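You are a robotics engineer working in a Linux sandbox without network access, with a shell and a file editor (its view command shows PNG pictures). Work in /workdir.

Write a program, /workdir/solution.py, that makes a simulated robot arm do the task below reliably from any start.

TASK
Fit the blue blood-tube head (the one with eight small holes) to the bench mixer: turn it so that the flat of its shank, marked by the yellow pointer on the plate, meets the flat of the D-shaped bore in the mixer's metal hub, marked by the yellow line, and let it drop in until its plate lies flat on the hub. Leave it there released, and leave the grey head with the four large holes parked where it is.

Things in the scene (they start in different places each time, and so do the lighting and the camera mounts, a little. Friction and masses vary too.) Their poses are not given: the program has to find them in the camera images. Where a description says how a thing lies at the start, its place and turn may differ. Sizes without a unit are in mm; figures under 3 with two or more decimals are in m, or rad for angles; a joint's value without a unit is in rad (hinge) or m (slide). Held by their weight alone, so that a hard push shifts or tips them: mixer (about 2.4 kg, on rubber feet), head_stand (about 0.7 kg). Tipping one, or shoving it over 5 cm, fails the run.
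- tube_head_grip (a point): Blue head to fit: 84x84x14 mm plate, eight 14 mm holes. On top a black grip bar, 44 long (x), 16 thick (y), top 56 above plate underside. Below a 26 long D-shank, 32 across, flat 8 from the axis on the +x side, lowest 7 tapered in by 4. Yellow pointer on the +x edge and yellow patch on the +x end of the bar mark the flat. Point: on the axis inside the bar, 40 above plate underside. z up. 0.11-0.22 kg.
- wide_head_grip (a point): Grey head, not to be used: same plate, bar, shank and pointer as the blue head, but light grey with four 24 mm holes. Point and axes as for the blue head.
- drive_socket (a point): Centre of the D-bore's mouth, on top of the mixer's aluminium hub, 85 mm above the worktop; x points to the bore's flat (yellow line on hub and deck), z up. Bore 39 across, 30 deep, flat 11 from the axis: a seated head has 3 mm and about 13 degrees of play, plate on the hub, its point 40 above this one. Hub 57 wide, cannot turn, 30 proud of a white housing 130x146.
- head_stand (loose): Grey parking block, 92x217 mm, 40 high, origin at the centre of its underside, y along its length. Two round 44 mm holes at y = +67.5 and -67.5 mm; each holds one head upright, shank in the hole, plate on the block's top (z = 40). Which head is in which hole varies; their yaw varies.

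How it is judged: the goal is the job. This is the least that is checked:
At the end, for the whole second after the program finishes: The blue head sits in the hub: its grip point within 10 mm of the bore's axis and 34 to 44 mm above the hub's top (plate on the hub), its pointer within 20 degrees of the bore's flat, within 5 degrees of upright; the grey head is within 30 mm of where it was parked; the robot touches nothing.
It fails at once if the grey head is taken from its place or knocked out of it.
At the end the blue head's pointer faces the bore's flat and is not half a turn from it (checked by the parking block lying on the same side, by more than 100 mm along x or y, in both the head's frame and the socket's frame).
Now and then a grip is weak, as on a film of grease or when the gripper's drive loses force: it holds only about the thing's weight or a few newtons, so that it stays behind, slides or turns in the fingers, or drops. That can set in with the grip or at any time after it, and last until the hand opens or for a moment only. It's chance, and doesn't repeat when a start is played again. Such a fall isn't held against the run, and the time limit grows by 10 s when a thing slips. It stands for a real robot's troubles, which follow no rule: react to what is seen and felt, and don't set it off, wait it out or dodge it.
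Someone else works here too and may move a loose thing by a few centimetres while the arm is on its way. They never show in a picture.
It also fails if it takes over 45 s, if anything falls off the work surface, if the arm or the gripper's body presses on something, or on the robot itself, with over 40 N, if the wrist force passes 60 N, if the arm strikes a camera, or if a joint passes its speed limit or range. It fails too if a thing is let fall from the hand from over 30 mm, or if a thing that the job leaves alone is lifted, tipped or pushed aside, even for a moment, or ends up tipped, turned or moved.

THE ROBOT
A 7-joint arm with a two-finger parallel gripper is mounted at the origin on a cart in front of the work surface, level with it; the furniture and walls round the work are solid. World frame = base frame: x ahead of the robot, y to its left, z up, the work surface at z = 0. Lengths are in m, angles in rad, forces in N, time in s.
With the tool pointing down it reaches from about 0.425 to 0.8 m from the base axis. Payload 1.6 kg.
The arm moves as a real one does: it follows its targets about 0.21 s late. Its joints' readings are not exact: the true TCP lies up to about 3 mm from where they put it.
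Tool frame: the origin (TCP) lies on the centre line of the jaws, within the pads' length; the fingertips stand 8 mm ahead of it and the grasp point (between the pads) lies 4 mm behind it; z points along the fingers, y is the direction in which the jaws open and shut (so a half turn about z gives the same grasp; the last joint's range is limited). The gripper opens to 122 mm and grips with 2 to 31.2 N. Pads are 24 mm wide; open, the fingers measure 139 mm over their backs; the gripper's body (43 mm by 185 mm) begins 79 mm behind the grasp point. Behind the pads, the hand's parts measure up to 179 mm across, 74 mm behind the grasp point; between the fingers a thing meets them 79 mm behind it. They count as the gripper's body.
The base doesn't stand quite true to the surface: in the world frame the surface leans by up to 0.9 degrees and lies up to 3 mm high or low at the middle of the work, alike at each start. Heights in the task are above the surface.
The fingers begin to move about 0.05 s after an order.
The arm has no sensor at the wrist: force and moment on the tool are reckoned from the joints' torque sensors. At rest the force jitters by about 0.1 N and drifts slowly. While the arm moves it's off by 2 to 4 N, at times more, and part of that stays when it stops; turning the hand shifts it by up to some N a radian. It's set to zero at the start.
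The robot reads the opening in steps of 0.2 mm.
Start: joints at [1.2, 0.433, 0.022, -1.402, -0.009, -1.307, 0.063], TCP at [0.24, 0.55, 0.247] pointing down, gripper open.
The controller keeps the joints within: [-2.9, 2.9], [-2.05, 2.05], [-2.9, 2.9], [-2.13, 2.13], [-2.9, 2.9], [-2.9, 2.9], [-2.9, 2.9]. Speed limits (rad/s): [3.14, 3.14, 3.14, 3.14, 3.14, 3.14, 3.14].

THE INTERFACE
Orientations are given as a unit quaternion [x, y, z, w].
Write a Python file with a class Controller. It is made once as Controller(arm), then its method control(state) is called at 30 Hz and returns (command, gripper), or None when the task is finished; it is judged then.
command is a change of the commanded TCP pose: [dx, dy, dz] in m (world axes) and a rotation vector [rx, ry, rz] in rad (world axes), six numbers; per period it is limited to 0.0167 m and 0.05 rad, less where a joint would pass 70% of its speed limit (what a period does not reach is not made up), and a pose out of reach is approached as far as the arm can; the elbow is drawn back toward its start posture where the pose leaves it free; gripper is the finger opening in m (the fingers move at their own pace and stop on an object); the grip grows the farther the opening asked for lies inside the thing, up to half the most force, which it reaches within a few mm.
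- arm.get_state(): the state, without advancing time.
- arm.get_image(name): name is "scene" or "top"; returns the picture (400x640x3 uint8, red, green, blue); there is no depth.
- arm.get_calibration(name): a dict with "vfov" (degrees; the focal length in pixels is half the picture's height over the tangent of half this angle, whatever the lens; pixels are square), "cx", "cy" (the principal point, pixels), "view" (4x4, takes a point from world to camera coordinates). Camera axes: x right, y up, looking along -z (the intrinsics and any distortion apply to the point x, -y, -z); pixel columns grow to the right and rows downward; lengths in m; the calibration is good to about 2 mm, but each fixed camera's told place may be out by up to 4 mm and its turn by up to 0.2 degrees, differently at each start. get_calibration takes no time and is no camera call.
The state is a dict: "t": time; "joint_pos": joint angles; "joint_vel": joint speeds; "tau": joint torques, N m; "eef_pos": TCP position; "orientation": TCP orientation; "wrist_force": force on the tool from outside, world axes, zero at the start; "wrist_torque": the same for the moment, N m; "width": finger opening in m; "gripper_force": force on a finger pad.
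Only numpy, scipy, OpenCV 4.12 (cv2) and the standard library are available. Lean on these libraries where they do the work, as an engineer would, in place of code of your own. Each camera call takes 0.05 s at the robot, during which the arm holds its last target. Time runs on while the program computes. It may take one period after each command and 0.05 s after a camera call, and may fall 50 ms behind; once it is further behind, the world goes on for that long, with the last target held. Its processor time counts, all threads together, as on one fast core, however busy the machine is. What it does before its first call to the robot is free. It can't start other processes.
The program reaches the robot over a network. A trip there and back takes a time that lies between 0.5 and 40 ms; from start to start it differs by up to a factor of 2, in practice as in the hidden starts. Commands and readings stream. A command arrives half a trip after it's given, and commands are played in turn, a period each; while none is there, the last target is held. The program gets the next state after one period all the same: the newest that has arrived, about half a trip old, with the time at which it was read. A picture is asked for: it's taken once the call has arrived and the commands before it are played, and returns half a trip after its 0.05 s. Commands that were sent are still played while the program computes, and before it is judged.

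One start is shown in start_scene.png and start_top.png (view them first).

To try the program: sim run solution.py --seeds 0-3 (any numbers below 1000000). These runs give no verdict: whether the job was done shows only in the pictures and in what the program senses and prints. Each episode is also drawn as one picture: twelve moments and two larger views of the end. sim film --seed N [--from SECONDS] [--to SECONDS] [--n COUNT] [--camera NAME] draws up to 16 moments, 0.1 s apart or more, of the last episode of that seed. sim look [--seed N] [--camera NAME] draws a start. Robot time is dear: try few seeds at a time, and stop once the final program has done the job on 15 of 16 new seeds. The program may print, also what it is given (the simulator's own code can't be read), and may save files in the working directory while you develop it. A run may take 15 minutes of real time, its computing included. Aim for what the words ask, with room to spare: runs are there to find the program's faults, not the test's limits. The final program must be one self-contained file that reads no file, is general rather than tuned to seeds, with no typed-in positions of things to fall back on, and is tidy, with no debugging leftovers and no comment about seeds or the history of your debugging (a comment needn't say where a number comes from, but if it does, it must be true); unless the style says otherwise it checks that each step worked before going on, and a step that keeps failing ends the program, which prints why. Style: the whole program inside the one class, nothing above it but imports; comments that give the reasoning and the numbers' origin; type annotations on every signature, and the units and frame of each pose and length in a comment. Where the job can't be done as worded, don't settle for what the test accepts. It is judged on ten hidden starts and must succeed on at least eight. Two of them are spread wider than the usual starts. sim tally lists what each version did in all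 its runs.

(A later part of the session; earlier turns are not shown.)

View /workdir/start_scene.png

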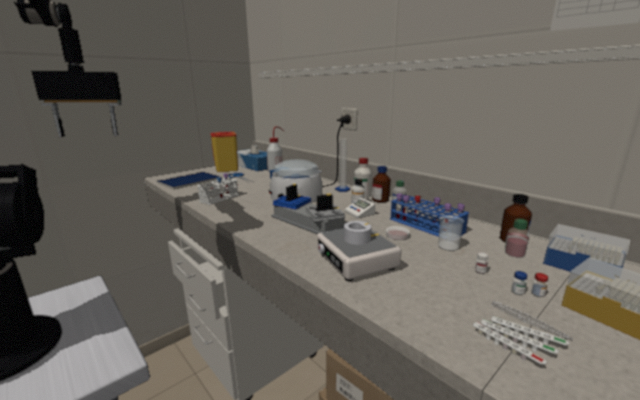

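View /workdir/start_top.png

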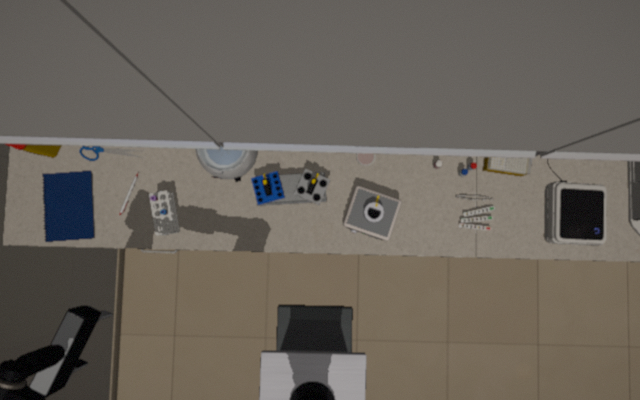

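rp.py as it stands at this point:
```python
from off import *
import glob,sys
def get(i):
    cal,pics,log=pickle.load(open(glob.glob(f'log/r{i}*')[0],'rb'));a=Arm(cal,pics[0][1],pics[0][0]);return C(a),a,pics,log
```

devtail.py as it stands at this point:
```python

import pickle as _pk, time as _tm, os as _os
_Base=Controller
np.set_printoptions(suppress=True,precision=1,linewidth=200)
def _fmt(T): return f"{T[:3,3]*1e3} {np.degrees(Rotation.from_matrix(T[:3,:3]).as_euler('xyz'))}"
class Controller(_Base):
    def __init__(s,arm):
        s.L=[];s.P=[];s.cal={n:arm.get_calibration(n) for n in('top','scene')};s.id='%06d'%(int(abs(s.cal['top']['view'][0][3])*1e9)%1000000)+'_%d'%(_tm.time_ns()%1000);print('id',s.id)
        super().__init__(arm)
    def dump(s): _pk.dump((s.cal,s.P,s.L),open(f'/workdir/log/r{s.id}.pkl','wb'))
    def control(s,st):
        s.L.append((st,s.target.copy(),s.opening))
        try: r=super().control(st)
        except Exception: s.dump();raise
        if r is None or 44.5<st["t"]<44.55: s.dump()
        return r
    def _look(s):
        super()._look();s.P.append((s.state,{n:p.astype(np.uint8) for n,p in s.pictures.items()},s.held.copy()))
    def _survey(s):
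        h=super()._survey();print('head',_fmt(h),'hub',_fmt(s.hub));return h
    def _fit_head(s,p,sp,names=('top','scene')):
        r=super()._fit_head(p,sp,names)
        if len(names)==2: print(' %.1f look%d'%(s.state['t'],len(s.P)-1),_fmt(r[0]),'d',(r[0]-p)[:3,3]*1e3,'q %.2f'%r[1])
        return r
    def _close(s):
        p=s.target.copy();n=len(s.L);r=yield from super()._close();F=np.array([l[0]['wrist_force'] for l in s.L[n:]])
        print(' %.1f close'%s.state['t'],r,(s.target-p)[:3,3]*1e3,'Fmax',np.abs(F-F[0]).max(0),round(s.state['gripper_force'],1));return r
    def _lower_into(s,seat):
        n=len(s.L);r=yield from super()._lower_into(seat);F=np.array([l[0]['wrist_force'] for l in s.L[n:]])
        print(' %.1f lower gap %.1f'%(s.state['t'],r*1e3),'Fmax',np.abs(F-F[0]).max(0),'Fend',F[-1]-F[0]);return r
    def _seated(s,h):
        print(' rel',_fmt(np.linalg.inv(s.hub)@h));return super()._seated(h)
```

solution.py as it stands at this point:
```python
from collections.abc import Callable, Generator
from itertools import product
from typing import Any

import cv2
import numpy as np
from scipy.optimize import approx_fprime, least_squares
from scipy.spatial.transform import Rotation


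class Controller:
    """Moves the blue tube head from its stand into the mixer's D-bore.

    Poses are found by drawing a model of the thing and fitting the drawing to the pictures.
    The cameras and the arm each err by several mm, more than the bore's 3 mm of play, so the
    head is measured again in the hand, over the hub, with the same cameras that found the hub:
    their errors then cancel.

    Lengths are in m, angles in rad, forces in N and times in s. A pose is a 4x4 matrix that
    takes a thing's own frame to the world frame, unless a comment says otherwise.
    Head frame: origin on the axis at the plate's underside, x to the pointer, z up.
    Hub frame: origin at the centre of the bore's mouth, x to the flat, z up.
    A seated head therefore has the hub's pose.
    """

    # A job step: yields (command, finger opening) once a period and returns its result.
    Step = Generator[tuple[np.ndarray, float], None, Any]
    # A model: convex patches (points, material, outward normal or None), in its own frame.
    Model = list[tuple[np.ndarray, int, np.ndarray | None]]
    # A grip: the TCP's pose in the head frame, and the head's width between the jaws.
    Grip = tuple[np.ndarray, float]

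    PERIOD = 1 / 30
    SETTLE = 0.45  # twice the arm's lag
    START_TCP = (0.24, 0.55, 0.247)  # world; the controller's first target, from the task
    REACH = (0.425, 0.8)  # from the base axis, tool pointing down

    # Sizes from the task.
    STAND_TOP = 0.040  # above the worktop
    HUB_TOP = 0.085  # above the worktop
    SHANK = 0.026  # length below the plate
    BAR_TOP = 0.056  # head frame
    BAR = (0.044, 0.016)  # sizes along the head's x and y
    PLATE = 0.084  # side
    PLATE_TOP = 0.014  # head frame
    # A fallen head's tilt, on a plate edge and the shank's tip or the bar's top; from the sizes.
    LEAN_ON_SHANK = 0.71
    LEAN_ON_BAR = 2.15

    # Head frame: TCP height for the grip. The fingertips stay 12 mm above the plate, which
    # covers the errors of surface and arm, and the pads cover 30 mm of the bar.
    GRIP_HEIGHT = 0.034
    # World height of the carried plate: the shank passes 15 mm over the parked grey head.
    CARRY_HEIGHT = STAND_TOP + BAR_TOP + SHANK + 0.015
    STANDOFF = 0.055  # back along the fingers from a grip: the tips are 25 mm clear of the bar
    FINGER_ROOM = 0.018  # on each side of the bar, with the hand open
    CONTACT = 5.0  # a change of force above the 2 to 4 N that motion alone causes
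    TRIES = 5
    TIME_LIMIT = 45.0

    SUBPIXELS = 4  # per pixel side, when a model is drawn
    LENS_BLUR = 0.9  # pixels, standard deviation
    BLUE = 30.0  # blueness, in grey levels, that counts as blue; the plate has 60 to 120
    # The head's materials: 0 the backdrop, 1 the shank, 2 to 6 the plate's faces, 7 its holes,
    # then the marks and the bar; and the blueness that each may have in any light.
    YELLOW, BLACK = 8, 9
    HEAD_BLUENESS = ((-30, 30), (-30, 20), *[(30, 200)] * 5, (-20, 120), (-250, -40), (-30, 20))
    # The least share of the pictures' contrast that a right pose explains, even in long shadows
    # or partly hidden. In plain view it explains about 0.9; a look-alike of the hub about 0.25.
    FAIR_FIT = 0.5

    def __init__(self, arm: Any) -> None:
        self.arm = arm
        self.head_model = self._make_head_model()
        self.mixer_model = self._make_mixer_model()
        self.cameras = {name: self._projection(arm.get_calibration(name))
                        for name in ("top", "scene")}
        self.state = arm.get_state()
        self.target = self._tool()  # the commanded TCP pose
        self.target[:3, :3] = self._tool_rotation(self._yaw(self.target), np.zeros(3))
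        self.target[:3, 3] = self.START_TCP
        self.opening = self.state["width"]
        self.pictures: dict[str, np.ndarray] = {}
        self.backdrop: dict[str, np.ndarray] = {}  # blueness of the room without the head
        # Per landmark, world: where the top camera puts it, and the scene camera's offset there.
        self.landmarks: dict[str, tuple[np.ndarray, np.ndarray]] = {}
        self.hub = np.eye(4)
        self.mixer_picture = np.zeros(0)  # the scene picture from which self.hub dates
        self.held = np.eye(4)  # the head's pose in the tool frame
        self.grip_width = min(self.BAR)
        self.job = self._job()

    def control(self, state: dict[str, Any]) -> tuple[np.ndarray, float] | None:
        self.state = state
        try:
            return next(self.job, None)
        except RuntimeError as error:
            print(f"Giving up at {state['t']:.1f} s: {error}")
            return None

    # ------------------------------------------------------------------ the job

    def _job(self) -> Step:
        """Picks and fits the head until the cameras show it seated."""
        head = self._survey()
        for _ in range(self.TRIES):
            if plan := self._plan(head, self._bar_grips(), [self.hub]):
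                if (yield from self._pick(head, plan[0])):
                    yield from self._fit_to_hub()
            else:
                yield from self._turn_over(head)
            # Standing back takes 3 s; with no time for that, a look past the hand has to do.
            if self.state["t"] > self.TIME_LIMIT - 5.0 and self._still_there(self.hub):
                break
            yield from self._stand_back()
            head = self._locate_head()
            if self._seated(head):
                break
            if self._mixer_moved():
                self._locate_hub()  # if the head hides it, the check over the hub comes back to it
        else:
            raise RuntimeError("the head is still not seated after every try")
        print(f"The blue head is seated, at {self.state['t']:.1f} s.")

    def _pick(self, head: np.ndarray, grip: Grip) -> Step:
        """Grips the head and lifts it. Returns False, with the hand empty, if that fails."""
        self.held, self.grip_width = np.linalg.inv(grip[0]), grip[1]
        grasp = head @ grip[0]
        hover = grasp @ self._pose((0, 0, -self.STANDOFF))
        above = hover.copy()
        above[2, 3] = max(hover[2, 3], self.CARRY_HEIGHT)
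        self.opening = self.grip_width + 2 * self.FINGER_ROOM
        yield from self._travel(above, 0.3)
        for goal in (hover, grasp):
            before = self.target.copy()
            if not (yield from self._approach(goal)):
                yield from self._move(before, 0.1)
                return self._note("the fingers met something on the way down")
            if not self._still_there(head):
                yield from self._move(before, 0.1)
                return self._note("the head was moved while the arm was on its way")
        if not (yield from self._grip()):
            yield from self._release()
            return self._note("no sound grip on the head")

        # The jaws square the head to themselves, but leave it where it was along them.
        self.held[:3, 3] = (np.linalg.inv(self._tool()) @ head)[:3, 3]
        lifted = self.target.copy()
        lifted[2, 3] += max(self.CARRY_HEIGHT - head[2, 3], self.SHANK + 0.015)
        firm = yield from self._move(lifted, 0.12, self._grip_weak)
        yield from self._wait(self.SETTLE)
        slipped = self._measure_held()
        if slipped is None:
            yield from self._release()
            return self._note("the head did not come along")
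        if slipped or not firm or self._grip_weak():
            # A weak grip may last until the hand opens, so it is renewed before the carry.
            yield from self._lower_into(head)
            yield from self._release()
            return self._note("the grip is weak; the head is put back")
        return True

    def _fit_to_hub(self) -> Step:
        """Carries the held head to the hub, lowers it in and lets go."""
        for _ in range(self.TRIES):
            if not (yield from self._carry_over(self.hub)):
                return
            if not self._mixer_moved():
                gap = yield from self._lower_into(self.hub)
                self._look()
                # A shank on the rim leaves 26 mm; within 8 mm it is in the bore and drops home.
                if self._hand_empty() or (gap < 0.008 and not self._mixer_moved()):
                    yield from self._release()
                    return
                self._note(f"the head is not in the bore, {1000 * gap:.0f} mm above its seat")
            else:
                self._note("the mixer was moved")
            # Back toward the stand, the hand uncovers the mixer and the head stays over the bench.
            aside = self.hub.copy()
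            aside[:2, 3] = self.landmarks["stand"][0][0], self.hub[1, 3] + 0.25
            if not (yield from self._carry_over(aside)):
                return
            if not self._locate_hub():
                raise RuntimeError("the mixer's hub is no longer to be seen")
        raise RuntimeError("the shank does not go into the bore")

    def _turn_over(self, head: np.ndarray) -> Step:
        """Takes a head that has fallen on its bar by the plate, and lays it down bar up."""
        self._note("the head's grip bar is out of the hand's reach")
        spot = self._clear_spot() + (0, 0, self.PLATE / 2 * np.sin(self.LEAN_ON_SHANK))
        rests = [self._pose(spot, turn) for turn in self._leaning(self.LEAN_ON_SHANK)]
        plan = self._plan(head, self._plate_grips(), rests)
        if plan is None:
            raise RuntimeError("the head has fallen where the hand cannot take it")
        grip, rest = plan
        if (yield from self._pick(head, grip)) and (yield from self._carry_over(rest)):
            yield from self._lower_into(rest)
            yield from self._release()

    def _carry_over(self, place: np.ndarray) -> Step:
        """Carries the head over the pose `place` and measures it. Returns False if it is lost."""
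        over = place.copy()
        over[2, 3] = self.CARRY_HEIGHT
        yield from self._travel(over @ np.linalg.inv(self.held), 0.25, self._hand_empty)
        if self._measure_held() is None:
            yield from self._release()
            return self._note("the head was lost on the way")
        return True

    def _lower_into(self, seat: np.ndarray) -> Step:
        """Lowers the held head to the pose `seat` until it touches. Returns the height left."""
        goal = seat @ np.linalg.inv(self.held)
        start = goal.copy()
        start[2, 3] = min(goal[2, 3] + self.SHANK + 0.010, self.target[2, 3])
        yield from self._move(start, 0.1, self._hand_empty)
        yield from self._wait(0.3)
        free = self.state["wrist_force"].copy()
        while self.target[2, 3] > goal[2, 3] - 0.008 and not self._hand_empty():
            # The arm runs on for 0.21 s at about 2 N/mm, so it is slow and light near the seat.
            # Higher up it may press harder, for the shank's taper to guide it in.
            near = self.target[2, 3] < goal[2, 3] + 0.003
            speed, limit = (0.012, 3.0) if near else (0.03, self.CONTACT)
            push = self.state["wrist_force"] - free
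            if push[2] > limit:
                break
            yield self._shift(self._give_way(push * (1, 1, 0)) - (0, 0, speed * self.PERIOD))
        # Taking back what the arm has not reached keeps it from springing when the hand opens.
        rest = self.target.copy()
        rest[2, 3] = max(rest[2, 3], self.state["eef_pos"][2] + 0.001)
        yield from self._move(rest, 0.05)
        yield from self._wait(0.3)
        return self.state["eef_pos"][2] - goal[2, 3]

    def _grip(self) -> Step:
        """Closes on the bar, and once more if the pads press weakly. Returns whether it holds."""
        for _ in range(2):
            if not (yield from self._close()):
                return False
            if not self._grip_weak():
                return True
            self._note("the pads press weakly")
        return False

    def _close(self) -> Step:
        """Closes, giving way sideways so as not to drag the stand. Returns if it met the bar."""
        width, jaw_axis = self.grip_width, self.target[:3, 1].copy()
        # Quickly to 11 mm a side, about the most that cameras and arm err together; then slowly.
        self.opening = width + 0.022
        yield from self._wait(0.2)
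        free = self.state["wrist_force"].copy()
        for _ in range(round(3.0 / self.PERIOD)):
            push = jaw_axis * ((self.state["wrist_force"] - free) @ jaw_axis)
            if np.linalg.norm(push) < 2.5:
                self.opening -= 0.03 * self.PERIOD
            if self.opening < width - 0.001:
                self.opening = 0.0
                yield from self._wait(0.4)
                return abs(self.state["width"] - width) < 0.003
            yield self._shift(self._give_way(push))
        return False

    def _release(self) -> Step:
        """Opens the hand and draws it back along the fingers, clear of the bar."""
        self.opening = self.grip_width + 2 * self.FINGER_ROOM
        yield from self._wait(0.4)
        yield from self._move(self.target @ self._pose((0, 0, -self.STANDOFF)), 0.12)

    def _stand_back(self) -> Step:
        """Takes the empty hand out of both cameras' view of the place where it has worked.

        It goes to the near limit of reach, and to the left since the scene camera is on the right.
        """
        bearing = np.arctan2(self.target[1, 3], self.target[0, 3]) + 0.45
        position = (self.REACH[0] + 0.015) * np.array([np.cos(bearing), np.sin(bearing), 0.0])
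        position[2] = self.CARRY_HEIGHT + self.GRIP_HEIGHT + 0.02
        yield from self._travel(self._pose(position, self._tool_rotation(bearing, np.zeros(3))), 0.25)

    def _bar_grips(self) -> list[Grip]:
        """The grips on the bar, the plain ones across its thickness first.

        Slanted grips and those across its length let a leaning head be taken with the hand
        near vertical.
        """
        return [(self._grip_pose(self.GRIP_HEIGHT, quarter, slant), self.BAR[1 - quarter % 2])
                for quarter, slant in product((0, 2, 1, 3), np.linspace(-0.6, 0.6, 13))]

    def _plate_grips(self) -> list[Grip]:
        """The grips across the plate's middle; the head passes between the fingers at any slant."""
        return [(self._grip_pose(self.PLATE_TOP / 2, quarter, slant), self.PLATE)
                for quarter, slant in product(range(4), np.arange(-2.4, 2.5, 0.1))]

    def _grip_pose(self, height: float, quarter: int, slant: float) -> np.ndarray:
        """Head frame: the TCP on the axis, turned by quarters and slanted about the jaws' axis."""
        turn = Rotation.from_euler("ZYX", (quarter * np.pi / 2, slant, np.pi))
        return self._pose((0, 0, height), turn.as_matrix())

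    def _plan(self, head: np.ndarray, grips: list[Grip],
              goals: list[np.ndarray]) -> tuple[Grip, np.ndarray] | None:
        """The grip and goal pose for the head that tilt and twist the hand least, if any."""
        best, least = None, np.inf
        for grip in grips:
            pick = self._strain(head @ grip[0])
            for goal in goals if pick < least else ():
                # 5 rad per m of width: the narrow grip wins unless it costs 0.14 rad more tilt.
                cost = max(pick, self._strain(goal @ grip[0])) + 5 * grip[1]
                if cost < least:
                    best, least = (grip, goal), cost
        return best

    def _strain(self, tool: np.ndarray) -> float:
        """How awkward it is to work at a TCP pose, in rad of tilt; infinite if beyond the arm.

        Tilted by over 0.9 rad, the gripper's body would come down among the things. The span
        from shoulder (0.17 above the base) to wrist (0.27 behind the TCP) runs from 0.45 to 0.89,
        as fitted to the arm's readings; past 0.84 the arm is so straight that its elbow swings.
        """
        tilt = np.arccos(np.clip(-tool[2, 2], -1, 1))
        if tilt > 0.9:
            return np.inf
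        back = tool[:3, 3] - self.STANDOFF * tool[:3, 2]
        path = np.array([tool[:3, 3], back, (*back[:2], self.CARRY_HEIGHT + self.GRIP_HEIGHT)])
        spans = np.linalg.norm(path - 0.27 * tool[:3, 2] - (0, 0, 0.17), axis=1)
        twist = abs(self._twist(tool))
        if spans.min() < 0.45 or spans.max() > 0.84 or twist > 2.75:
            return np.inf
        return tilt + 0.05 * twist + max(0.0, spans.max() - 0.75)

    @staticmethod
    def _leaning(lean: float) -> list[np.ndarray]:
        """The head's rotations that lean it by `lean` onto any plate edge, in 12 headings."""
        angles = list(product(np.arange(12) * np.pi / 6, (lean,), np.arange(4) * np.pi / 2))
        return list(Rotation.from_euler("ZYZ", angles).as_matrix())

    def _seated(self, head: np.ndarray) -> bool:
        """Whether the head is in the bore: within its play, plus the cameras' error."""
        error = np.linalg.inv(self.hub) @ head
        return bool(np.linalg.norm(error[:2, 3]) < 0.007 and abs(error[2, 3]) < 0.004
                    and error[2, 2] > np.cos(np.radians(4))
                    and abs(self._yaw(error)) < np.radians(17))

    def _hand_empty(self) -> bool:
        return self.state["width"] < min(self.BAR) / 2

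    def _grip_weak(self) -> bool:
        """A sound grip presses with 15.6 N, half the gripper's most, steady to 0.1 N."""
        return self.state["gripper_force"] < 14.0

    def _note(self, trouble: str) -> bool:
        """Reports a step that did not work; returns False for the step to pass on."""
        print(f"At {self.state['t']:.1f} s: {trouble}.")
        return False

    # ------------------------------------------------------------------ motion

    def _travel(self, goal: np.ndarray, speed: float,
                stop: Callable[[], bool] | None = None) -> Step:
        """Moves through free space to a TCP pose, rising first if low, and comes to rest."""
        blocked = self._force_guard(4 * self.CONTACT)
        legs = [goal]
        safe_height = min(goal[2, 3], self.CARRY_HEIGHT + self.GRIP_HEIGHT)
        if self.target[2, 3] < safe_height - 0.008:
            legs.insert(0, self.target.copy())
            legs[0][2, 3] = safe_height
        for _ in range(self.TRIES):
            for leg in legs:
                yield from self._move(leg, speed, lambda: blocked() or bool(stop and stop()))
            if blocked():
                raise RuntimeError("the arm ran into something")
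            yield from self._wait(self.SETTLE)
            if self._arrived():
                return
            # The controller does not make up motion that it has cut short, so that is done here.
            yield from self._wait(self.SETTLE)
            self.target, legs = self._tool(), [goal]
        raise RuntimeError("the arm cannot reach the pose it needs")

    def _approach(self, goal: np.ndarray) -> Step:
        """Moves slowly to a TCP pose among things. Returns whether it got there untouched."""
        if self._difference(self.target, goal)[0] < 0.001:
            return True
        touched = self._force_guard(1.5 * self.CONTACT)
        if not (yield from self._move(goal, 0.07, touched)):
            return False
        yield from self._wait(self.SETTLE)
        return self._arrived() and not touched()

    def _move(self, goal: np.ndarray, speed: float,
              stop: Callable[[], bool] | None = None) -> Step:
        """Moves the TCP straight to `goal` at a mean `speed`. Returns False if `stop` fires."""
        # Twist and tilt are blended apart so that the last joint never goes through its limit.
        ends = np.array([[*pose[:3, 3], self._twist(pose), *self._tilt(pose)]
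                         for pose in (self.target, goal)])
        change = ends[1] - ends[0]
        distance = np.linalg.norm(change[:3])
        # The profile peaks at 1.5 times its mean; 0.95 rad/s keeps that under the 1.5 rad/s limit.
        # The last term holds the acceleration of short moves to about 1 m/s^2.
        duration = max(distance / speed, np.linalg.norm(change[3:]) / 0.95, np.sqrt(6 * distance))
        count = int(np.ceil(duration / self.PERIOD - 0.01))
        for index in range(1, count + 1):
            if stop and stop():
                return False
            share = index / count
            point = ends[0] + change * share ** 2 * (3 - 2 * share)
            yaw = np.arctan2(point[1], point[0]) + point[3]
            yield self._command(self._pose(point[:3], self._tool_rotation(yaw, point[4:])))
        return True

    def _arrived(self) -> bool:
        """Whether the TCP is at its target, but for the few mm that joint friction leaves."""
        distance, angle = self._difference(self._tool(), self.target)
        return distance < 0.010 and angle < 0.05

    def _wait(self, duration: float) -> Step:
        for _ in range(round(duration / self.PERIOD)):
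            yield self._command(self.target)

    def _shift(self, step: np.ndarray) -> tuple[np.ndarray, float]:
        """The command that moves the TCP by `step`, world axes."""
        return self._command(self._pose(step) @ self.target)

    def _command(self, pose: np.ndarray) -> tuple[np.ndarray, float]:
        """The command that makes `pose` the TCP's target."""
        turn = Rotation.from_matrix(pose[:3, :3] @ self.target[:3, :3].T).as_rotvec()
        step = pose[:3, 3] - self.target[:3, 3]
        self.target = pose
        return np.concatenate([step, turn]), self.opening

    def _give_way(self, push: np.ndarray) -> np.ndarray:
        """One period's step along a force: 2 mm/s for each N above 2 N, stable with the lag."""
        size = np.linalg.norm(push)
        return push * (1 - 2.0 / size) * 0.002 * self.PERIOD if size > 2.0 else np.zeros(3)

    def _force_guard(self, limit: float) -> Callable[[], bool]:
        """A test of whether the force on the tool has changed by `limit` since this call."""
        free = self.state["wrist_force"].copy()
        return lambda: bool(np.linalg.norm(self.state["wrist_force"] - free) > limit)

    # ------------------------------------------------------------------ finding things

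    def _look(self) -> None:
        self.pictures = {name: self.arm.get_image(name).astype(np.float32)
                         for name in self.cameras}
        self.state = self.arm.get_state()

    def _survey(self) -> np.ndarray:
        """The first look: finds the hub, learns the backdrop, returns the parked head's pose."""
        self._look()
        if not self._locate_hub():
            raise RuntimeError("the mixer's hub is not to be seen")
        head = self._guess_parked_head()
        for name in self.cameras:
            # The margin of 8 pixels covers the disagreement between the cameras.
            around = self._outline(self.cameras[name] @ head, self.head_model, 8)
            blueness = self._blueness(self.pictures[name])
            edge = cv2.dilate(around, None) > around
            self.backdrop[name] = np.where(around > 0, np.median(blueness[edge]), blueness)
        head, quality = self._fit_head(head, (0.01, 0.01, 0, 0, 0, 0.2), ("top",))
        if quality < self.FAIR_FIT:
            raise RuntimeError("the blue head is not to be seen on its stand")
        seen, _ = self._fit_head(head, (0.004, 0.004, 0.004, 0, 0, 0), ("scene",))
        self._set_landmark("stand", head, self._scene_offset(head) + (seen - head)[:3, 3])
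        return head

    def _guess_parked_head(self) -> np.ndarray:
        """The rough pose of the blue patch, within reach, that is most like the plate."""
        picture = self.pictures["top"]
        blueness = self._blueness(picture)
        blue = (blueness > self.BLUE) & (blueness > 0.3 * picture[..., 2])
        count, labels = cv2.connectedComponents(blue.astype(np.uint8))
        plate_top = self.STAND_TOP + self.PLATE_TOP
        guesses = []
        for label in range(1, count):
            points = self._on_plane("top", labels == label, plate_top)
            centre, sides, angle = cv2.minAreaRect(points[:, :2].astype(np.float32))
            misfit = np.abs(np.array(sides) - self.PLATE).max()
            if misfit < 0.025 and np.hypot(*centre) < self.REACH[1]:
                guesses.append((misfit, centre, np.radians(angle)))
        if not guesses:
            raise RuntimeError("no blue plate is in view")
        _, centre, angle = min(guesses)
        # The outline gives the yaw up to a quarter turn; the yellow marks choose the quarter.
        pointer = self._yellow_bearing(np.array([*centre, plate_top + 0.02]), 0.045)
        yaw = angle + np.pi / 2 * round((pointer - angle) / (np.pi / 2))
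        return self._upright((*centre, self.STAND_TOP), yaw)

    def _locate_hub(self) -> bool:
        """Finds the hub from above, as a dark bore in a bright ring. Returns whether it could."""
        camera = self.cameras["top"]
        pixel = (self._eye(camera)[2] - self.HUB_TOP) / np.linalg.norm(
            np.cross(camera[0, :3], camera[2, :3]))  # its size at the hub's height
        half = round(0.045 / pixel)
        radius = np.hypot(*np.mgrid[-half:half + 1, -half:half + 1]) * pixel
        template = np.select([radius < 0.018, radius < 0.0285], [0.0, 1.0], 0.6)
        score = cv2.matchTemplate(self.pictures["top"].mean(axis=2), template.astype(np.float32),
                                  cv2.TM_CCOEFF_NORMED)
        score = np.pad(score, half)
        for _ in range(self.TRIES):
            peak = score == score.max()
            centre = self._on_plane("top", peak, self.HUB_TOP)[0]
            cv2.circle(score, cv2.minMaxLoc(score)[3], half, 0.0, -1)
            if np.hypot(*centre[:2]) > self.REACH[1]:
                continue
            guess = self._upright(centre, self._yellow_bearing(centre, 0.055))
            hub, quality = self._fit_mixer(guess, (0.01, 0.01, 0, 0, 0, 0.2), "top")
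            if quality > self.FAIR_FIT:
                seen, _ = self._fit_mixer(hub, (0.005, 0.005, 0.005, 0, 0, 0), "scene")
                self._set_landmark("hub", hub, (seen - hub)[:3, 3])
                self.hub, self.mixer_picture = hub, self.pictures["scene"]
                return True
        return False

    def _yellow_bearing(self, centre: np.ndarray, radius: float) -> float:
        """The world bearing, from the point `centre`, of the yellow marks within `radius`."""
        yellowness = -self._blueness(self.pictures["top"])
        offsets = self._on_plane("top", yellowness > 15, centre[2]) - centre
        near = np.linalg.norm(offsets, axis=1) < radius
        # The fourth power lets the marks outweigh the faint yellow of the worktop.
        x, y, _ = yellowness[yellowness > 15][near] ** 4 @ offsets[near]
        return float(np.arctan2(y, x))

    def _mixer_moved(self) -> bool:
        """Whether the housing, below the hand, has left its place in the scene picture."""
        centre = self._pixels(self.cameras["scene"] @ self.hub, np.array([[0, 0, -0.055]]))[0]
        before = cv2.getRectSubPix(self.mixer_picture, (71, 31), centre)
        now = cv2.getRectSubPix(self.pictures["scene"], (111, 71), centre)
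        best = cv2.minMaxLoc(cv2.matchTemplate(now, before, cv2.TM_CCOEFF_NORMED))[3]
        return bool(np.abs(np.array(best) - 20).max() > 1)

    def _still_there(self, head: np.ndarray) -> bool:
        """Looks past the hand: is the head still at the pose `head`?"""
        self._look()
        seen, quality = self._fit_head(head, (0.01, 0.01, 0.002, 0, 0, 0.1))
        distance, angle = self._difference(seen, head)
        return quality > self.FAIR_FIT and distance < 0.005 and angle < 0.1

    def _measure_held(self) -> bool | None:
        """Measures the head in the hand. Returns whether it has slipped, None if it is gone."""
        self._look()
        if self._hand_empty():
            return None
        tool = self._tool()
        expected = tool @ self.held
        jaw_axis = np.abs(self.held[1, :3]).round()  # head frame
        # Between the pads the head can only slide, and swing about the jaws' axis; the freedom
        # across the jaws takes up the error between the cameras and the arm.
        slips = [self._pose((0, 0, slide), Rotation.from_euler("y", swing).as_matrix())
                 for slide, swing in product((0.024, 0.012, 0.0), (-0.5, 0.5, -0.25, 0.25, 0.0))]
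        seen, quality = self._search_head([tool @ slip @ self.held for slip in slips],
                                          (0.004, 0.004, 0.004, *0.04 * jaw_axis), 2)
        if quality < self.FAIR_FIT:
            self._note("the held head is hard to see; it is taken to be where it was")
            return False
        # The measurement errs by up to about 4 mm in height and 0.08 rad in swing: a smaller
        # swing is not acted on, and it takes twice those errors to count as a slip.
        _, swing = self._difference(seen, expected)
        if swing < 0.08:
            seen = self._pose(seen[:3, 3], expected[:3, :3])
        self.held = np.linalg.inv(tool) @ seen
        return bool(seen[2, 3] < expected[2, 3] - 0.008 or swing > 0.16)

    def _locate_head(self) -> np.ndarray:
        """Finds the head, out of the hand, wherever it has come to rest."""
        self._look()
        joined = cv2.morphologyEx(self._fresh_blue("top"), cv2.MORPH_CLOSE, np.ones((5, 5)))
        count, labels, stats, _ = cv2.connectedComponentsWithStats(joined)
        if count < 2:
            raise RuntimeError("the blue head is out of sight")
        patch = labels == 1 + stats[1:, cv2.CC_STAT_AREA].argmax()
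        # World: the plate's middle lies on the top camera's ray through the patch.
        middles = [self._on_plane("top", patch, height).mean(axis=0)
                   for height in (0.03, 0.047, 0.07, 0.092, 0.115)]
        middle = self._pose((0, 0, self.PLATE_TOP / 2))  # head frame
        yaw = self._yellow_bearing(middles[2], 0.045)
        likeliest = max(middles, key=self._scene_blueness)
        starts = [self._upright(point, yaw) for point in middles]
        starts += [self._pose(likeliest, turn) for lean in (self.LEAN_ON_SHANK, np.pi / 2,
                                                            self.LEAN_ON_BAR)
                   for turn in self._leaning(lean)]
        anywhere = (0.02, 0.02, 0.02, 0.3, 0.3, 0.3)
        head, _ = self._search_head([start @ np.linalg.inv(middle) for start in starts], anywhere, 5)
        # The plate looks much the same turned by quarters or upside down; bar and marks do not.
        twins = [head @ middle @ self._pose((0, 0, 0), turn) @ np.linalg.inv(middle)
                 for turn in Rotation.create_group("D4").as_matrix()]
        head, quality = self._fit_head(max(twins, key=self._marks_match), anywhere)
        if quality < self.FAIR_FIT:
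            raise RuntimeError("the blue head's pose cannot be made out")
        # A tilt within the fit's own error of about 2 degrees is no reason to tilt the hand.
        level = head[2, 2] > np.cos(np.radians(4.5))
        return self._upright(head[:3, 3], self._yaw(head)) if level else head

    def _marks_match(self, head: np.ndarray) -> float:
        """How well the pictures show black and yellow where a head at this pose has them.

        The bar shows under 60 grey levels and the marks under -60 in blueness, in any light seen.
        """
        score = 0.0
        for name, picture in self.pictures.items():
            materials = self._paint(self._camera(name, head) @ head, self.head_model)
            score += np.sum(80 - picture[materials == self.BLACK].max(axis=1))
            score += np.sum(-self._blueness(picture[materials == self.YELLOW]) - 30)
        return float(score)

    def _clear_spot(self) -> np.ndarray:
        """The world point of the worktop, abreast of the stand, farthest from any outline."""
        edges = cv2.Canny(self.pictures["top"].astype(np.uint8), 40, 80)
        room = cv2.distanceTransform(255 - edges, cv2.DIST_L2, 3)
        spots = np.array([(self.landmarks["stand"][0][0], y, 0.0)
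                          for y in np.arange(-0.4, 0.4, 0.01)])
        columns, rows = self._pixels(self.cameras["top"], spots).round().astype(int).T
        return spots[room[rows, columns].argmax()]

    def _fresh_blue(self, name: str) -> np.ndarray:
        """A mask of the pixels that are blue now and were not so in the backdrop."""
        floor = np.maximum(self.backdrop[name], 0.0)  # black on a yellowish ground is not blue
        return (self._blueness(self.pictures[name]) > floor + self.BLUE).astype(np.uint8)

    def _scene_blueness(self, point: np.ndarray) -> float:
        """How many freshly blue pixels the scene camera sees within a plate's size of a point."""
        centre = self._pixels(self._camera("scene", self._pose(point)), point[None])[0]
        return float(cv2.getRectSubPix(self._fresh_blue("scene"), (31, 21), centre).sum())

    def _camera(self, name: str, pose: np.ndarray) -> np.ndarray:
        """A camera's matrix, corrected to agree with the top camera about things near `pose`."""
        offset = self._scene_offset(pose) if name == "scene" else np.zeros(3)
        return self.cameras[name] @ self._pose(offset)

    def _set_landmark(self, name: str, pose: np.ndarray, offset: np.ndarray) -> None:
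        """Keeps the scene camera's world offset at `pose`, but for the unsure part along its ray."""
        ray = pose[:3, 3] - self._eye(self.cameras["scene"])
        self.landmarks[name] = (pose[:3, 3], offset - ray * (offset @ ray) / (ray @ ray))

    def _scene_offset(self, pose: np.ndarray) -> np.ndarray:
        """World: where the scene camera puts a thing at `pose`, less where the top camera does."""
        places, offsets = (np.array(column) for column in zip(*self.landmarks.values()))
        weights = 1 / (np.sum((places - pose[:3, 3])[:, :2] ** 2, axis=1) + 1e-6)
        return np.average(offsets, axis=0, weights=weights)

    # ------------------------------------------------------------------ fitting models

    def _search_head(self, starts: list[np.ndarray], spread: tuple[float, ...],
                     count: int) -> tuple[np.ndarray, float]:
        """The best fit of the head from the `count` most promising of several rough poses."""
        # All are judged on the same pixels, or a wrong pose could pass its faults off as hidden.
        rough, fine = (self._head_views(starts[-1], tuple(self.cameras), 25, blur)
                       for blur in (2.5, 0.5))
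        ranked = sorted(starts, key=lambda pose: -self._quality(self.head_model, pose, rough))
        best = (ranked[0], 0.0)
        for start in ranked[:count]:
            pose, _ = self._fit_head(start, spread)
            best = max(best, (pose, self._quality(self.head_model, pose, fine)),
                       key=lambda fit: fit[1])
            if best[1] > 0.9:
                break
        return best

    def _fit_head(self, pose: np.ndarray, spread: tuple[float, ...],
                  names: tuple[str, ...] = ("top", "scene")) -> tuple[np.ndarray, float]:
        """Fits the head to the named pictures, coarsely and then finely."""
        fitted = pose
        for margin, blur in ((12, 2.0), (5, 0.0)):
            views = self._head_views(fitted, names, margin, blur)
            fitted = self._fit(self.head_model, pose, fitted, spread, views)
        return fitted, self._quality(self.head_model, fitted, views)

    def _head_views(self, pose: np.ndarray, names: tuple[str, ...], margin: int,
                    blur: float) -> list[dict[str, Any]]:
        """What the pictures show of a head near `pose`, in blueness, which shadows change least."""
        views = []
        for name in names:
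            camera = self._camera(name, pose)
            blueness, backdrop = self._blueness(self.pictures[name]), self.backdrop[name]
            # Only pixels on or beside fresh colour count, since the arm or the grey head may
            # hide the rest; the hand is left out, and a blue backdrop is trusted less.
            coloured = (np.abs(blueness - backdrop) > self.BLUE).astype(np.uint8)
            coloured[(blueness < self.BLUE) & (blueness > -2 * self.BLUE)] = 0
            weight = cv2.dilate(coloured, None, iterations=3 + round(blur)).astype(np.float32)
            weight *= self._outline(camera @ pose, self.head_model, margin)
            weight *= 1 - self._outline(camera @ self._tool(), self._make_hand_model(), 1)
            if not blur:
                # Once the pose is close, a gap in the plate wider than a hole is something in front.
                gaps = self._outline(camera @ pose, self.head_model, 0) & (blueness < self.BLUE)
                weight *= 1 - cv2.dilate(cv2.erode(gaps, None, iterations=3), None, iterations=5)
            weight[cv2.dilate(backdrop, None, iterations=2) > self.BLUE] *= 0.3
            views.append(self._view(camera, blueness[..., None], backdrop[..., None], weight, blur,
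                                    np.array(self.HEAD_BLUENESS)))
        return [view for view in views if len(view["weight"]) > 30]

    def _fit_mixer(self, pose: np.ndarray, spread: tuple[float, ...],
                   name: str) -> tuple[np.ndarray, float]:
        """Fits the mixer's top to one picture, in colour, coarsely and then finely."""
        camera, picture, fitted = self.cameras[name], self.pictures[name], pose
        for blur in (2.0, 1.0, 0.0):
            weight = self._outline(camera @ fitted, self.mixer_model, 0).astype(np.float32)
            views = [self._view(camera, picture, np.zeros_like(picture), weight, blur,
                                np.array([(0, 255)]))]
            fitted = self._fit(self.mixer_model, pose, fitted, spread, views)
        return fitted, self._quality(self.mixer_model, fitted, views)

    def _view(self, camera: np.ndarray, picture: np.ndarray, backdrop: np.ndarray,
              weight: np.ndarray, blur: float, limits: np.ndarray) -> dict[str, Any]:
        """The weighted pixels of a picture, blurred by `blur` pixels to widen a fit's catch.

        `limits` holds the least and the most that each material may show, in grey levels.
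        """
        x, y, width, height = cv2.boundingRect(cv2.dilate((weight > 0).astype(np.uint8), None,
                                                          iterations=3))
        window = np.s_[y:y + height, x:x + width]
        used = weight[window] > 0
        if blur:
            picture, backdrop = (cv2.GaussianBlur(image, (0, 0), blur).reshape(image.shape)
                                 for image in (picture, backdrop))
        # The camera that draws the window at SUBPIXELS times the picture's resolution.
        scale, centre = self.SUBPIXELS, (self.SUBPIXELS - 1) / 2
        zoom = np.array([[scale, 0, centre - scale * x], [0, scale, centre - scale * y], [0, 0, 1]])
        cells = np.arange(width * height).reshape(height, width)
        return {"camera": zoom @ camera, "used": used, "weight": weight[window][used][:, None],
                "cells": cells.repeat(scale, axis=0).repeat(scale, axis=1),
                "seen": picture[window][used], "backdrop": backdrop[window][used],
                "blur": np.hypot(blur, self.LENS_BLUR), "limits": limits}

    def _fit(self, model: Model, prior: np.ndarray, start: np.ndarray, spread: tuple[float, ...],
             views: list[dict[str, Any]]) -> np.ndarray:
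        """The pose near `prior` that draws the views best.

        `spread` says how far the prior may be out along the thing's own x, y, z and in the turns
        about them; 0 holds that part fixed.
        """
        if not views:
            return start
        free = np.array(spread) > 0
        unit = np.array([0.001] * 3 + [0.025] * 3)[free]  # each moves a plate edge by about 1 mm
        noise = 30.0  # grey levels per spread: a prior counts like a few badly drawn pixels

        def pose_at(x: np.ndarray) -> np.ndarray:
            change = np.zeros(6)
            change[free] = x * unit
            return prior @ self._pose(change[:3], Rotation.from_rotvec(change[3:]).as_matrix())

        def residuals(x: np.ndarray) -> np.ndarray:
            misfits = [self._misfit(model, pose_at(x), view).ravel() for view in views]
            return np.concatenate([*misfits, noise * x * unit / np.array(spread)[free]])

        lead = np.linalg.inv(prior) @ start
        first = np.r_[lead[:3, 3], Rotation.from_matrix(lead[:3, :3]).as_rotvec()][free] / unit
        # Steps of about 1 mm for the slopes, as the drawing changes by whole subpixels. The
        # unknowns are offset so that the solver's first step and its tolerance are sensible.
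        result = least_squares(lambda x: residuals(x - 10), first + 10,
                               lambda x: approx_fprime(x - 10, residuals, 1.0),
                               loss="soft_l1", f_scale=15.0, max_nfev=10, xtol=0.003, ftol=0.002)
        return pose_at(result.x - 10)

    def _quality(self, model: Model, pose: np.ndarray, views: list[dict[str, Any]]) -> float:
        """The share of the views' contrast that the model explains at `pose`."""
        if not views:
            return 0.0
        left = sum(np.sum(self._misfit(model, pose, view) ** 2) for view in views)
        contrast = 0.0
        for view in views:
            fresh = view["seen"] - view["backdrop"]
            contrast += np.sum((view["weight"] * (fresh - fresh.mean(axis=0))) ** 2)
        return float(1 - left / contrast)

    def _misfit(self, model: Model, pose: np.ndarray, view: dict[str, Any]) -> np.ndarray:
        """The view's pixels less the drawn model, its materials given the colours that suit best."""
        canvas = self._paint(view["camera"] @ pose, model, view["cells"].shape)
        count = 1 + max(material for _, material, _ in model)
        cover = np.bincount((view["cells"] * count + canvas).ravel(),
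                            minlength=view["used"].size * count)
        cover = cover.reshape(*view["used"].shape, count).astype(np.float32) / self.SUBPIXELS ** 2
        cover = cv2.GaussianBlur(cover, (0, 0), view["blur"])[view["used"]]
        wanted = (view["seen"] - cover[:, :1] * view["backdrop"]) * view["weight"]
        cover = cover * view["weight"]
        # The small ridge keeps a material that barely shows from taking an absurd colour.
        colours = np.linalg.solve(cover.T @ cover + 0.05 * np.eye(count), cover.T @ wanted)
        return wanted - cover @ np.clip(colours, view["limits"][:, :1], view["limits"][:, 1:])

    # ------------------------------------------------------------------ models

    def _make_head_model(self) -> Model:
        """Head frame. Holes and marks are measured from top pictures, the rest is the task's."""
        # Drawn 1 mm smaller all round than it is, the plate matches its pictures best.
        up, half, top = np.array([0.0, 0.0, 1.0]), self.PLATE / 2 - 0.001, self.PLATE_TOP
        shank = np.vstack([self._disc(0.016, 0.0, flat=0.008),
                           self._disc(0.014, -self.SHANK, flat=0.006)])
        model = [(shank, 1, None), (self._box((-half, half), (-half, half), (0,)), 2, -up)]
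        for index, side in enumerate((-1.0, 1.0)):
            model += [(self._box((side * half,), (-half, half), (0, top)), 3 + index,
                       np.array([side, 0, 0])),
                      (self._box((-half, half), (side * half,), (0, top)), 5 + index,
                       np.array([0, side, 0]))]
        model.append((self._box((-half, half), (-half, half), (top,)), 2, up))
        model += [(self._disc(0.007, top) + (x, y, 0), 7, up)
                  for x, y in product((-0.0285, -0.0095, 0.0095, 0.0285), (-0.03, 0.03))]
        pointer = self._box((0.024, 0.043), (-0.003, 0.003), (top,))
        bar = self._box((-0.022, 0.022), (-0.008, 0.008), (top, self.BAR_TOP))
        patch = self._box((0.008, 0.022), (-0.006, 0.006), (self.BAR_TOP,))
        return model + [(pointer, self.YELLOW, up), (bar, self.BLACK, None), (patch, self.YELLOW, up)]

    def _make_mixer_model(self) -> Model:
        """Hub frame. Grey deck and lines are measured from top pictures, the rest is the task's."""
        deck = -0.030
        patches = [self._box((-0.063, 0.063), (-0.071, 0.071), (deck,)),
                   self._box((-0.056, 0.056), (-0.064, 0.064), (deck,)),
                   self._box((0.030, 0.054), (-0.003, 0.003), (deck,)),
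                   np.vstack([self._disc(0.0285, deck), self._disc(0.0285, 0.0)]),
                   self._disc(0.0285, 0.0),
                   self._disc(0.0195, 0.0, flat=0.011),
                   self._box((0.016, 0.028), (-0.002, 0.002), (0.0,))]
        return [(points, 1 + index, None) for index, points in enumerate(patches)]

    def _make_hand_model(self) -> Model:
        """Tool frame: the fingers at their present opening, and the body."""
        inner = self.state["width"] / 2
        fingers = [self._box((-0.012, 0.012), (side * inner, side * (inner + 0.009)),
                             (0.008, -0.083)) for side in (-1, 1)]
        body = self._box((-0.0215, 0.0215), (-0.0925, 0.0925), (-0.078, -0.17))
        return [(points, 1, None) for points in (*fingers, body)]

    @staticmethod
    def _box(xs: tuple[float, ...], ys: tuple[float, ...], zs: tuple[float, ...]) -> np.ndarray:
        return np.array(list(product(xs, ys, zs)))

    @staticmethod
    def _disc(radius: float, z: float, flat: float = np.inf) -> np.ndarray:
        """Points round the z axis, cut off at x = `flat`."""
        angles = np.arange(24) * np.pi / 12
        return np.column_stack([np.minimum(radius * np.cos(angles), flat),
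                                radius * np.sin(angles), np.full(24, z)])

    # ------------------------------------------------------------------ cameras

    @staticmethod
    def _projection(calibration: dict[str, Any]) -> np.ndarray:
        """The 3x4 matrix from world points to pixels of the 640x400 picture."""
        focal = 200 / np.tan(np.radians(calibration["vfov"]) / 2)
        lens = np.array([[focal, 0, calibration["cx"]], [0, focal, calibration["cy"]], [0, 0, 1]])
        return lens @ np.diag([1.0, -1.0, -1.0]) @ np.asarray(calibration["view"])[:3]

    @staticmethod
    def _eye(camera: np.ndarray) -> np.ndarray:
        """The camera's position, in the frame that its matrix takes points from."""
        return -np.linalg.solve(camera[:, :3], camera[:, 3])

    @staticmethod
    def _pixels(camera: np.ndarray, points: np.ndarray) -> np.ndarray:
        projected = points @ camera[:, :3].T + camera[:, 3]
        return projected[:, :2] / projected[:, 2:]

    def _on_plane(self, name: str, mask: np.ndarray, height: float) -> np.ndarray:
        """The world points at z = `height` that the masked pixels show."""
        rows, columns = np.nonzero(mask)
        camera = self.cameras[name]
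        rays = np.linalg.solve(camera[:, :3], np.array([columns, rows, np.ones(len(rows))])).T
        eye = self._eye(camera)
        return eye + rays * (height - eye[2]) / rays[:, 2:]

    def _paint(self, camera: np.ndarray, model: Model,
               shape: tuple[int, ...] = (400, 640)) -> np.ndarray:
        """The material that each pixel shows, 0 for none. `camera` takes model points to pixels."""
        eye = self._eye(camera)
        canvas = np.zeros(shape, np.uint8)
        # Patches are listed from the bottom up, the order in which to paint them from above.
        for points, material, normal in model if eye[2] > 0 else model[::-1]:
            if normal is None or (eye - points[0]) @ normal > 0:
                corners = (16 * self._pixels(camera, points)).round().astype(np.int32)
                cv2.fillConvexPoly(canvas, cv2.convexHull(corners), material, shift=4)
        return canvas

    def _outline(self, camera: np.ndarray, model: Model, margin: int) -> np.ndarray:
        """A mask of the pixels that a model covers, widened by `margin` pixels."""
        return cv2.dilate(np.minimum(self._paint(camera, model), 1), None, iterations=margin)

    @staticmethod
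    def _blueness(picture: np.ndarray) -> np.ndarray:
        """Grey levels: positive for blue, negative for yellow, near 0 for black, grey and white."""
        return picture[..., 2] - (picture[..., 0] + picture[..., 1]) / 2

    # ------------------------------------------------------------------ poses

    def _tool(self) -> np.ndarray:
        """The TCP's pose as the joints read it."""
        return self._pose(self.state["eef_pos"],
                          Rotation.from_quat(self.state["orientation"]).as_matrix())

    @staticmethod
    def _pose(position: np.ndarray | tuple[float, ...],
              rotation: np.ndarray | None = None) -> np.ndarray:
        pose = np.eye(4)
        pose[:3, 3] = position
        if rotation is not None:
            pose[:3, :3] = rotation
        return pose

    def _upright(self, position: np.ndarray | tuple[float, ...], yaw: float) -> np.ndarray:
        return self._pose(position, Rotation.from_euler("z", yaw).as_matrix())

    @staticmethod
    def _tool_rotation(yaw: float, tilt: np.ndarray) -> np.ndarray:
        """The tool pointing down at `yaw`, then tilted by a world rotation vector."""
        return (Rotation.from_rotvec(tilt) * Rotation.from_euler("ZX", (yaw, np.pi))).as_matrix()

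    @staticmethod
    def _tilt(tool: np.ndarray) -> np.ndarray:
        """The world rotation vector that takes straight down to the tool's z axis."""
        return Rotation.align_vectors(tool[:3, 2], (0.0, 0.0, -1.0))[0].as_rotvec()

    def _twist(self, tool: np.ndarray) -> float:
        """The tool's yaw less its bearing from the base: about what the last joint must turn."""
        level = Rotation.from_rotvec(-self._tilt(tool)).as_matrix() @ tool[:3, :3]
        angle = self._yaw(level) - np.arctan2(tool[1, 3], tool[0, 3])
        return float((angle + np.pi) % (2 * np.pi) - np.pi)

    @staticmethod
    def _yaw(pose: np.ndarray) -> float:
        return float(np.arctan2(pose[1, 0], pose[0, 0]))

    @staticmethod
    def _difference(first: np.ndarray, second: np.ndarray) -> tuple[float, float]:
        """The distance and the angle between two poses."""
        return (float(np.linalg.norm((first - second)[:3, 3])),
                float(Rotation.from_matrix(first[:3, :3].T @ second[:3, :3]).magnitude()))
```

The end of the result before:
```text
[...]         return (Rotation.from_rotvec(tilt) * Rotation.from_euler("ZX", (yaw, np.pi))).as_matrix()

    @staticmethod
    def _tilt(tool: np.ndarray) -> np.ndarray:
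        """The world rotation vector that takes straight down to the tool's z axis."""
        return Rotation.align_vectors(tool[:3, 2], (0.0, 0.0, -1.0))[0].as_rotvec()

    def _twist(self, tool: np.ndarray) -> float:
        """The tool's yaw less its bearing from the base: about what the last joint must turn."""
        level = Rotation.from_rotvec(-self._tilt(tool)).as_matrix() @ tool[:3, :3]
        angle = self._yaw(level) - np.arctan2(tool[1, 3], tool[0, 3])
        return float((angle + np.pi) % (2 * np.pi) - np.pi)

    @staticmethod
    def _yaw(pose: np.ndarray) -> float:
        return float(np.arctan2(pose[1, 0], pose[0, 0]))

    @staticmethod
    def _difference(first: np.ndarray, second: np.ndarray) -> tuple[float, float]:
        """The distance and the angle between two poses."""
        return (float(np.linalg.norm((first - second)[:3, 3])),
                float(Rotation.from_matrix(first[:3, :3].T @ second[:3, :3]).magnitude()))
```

```bash
cd /workdir; python3 - <<'E'
s=open('solution.py').read()
def rep(a,b):
    global s
    assert s.count(a)==1,a
    s=s.replace(a,b)
def between(a,b,new):
    global s
    i=s.index(a);j=s.index(b,i);s=s[:i]+new+s[j:]
between("    def _fit_to_hub","    def _turn_over",'''    def _fit_to_hub(self) -> Step:
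        """Carries the held head to the hub, lowers it in and lets go."""
        false_alarm = False  # the hand's shadow has been taken for a move of the mixer
        for _ in range(self.TRIES):
            if not (yield from self._carry_over(self.hub)):
                return
            if false_alarm or not self._mixer_moved():
                yield from self._lower_into(self.hub)
                # The head may have slid in the fingers, so its height is taken from the pictures.
                # With the shank on the rim it is 26 mm up; from under half that it drops home.
                lost = self._measure_held() is None
                gap = (self._tool() @ self.held - self.hub)[2, 3]
                if lost or (gap < self.SHANK / 2 and (false_alarm or not self._mixer_moved())):
                    yield from self._release()
                    return
                self._note("the shank has missed the bore")
            else:
                self._note("the mixer was moved")
            # Back toward the stand, the hand uncovers the mixer and the head stays over the bench.
            before, aside = self.hub, self.hub.copy()
            aside[:2, 3] = self.landmarks["stand"][0][0], self.hub[1, 3] + 0.25
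            if not (yield from self._carry_over(aside)):
                return
            if not self._locate_hub():
                raise RuntimeError("the mixer's hub is no longer to be seen")
            false_alarm = self._difference(before, self.hub)[0] < 0.002
        raise RuntimeError("the shank does not go into the bore")

''')
rep('''until it touches. Returns the height left."""''','''until it touches something."""''')
rep('''        return self.state["eef_pos"][2] - goal[2, 3]
''','')
rep('"""Closes on the bar, and once more','"""Closes the hand, and once more')
rep('''drag the stand. Returns if it met the bar."""''','''drag the stand. True if the width is right."""''')
rep("clear of the bar.\"\"\"","clear of the head.\"\"\"")
rep('''        yield from self._travel(self._pose(position, self._tool_rotation(bearing, np.zeros(3))), 0.25)
''','''        rotation = self._tool_rotation(bearing, np.zeros(3))
        yield from self._travel(self._pose(position, rotation), 0.25)
''')
rep('''        pixel = (self._eye(camera)[2] - self.HUB_TOP) / np.linalg.norm(
            np.cross(camera[0, :3], camera[2, :3]))  # its size at the hub's height
''','''        focal = np.linalg.norm(np.cross(camera[0, :3], camera[2, :3]))  # pixels
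        pixel = (self._eye(camera)[2] - self.HUB_TOP) / focal  # its size at the hub's height
''')
rep('''        starts += [self._pose(likeliest, turn) for lean in (self.LEAN_ON_SHANK, np.pi / 2,
                                                            self.LEAN_ON_BAR)
                   for turn in self._leaning(lean)]
        anywhere = (0.02, 0.02, 0.02, 0.3, 0.3, 0.3)
        head, _ = self._search_head([start @ np.linalg.inv(middle) for start in starts], anywhere, 5)
''','''        for lean in (self.LEAN_ON_SHANK, np.pi / 2, self.LEAN_ON_BAR):
            starts += [self._pose(likeliest, turn) for turn in self._leaning(lean)]
        starts = [start @ np.linalg.inv(middle) for start in starts]
        anywhere = (0.02, 0.02, 0.02, 0.3, 0.3, 0.3)
        head, _ = self._search_head(starts, anywhere, 5)
''')
rep("        # World: the plate's middle lies on the top camera's ray through the patch.\n","        # World: the plate's middle lies on the top camera's ray through the patch, at a height\n        # between that of a head on the worktop and that of one perched on the hub's rim.\n")
rep("The bar shows under 60 grey levels and the marks under -60 in blueness, in any light seen.","A pixel speaks for the bar if darker than 80 grey levels, for a mark if yellower than 30.")
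rep("the plate has 60 to 120","the plate has about 100")
rep("and the pads cover 30 mm of the bar","and the fingers cover 30 mm of the bar")
rep("at `pose`, but for the unsure part along its ray.","at `pose`, less the unsure part along its ray.")
rep("a gap in the plate wider than a hole is something in front.","a gap in the plate wider than a hole is an obstruction.")
rep("the drawn model, its materials given the colours that suit best.","the drawn model, in the colours that suit them best.")
rep('''        return model + [(pointer, self.YELLOW, up), (bar, self.BLACK, None), (patch, self.YELLOW, up)]
''','''        model += [(pointer, self.YELLOW, up), (bar, self.BLACK, None), (patch, self.YELLOW, up)]
        return model
''')
rep('''        deck = -0.030
''','''        deck = -0.030
        # The housing's top (2 mm inside its outline), the deck and its line, the hub's side and
        # top, the bore and its line.
''')
rep("opening, and the body.\"\"\"","opening, and the body (its top estimated).\"\"\"")
rep('''    def _hand_empty(self) -> bool:
''','''    def _hand_empty(self) -> bool:
        """Whether the closed fingers have met nothing, or lost what they held."""
''')
rep('''    def _look(self) -> None:
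''','''    def _look(self) -> None:
        """Takes both pictures, and the state that goes with them."""
''')
rep('''    def _wait(self, duration: float) -> Step:
''','''    def _wait(self, duration: float) -> Step:
        """Holds the target, while the fingers go to the opening asked for."""
''')
rep('''tuple[np.ndarray, float] | None:
        self.state = state''','''tuple[np.ndarray, float] | None:
        """Runs the job for one period; None once it is done or given up."""
        self.state = state''')
rep('''        self.hub = np.eye(4)
''','''        self.hub = np.eye(4)  # world pose, as the top camera sees it
''')
rep('''        self.grip_width = min(self.BAR)
''','''        self.grip_width = min(self.BAR)  # of the head, between the jaws
''')
rep('''[-0.055]''' if 0 else '''        centre = self._pixels(self.cameras["scene"] @ self.hub, np.array([[0, 0, -0.055]]))[0]
''','''        # A patch round the housing's middle (hub frame) is sought within 20 pixels of its place.
        centre = self._pixels(self.cameras["scene"] @ self.hub, np.array([[0, 0, -0.055]]))[0]
''')
open('solution.py','w').write(s)
E
awk 'length>100{print FNR": "length}' solution.py
sed -i "s/print(' %.1f lower gap %.1f'%(s.state\['t'\],r\*1e3)/print(' %.1f lower'%(s.state['t'])/" devtail.py
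OMP_NUM_THREADS=1 python3 - <<'E'
from rp import *
for f in sorted(glob.glob('log/r*')):
    c,a,pics,log=get(f[5:-4]);c.verbose=False;c._survey();o=[]
    ce=c._pixels(c.cameras["scene"]@c.hub,np.array([[0,0,-.055]]))[0];b=cv2.getRectSubPix(c.mixer_picture,(71,31),ce)
    for p in pics[3:7]:
        m=cv2.matchTemplate(cv2.getRectSubPix(p[1]['scene'].astype(np.float32),(111,71),ce),b,cv2.TM_CCOEFF_NORMED);r=cv2.minMaxLoc(m);o.append('%.2f%s'%(r[1],np.array(r[3])-20))
    mx=0
    if len(pics)>2:
        F=np.array([l[0]['wrist_force'] for l in log if pics[1][0]['t']<=l[0]['t']<=pics[2][0]['t']]);mx=np.linalg.norm(F-F[0],axis=1).max()
    print(f[5:-4],'approachF %.1f'%mx,*o)
E
```

```text
035666_956 approachF 2.0 1.00[0 0] 0.80[-4  7] 0.95[-3  7] 0.95[-3  7]
046813_259 approachF 1.9 1.00[0 0] 0.91[0 0] 0.98[0 0] 0.85[0 0]
046813_372 approachF 2.9 1.00[0 0] 0.91[0 0] 0.98[0 0] 0.85[0 0]
101658_43 approachF 2.0 1.00[0 0] 1.00[0 0] 1.00[0 0] 1.00[0 0]
212746_218 approachF 2.2 0.99[-12   1] 0.99[-12   1]
212746_489 approachF 1.7 0.99[-12   1] 0.99[-12   1] 0.99[-12   1] 0.99[-12   1]
212746_757 approachF 1.5 0.99[-12   1] 0.99[-12   1] 0.99[-12   1] 0.99[-12   1]
260862_717 approachF 1.7 1.00[0 0] 0.93[0 0] 0.95[0 0]
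274845_790 approachF 2.0 0.96[0 0] 0.95[0 0] 0.96[0 0] 0.96[0 0]
300578_691 approachF 1.8 1.00[0 0] 0.98[0 0] 0.94[0 0]
425074_335 approachF 1.8 1.00[0 0] 0.96[0 0] 0.96[0 0]
491153_781 approachF 3.1 0.98[10  3] 0.84[11  4] 0.98[10  3] 0.83[11  4]
546807_220 approachF 0.0
546807_57 approachF 1.9 1.00[0 0] 1.00[0 0] 1.00[0 0] 0.95[ 0 -6]
546807_967 approachF 1.9 1.00[0 0] 1.00[0 0] 1.00[0 0]
837874_825 approachF 1.7 1.00[0 0] 0.84[2 6] 0.90[2 6] 0.79[2 6]
851488_530 approachF 2.0 1.00[0 0] 1.00[0 0] 1.00[0 0] 1.00[0 0]
966554_128 approachF 2.3 1.00[0 0] 0.91[0 0] 0.93[0 0]
990122_926 approachF 3.3 1.00[0 0] 0.95[ 4 -3] 0.99[ 4 -3] 0.98[ 4 -3]
993633_17 approachF 1.5 1.00[0 0] 0.90[0 1] 0.90[0 1]
995113_167 approachF 2.6 1.00[0 0] 0.78[-7 -2] 0.98[-6 -3] 0.81[-7 -3]
```

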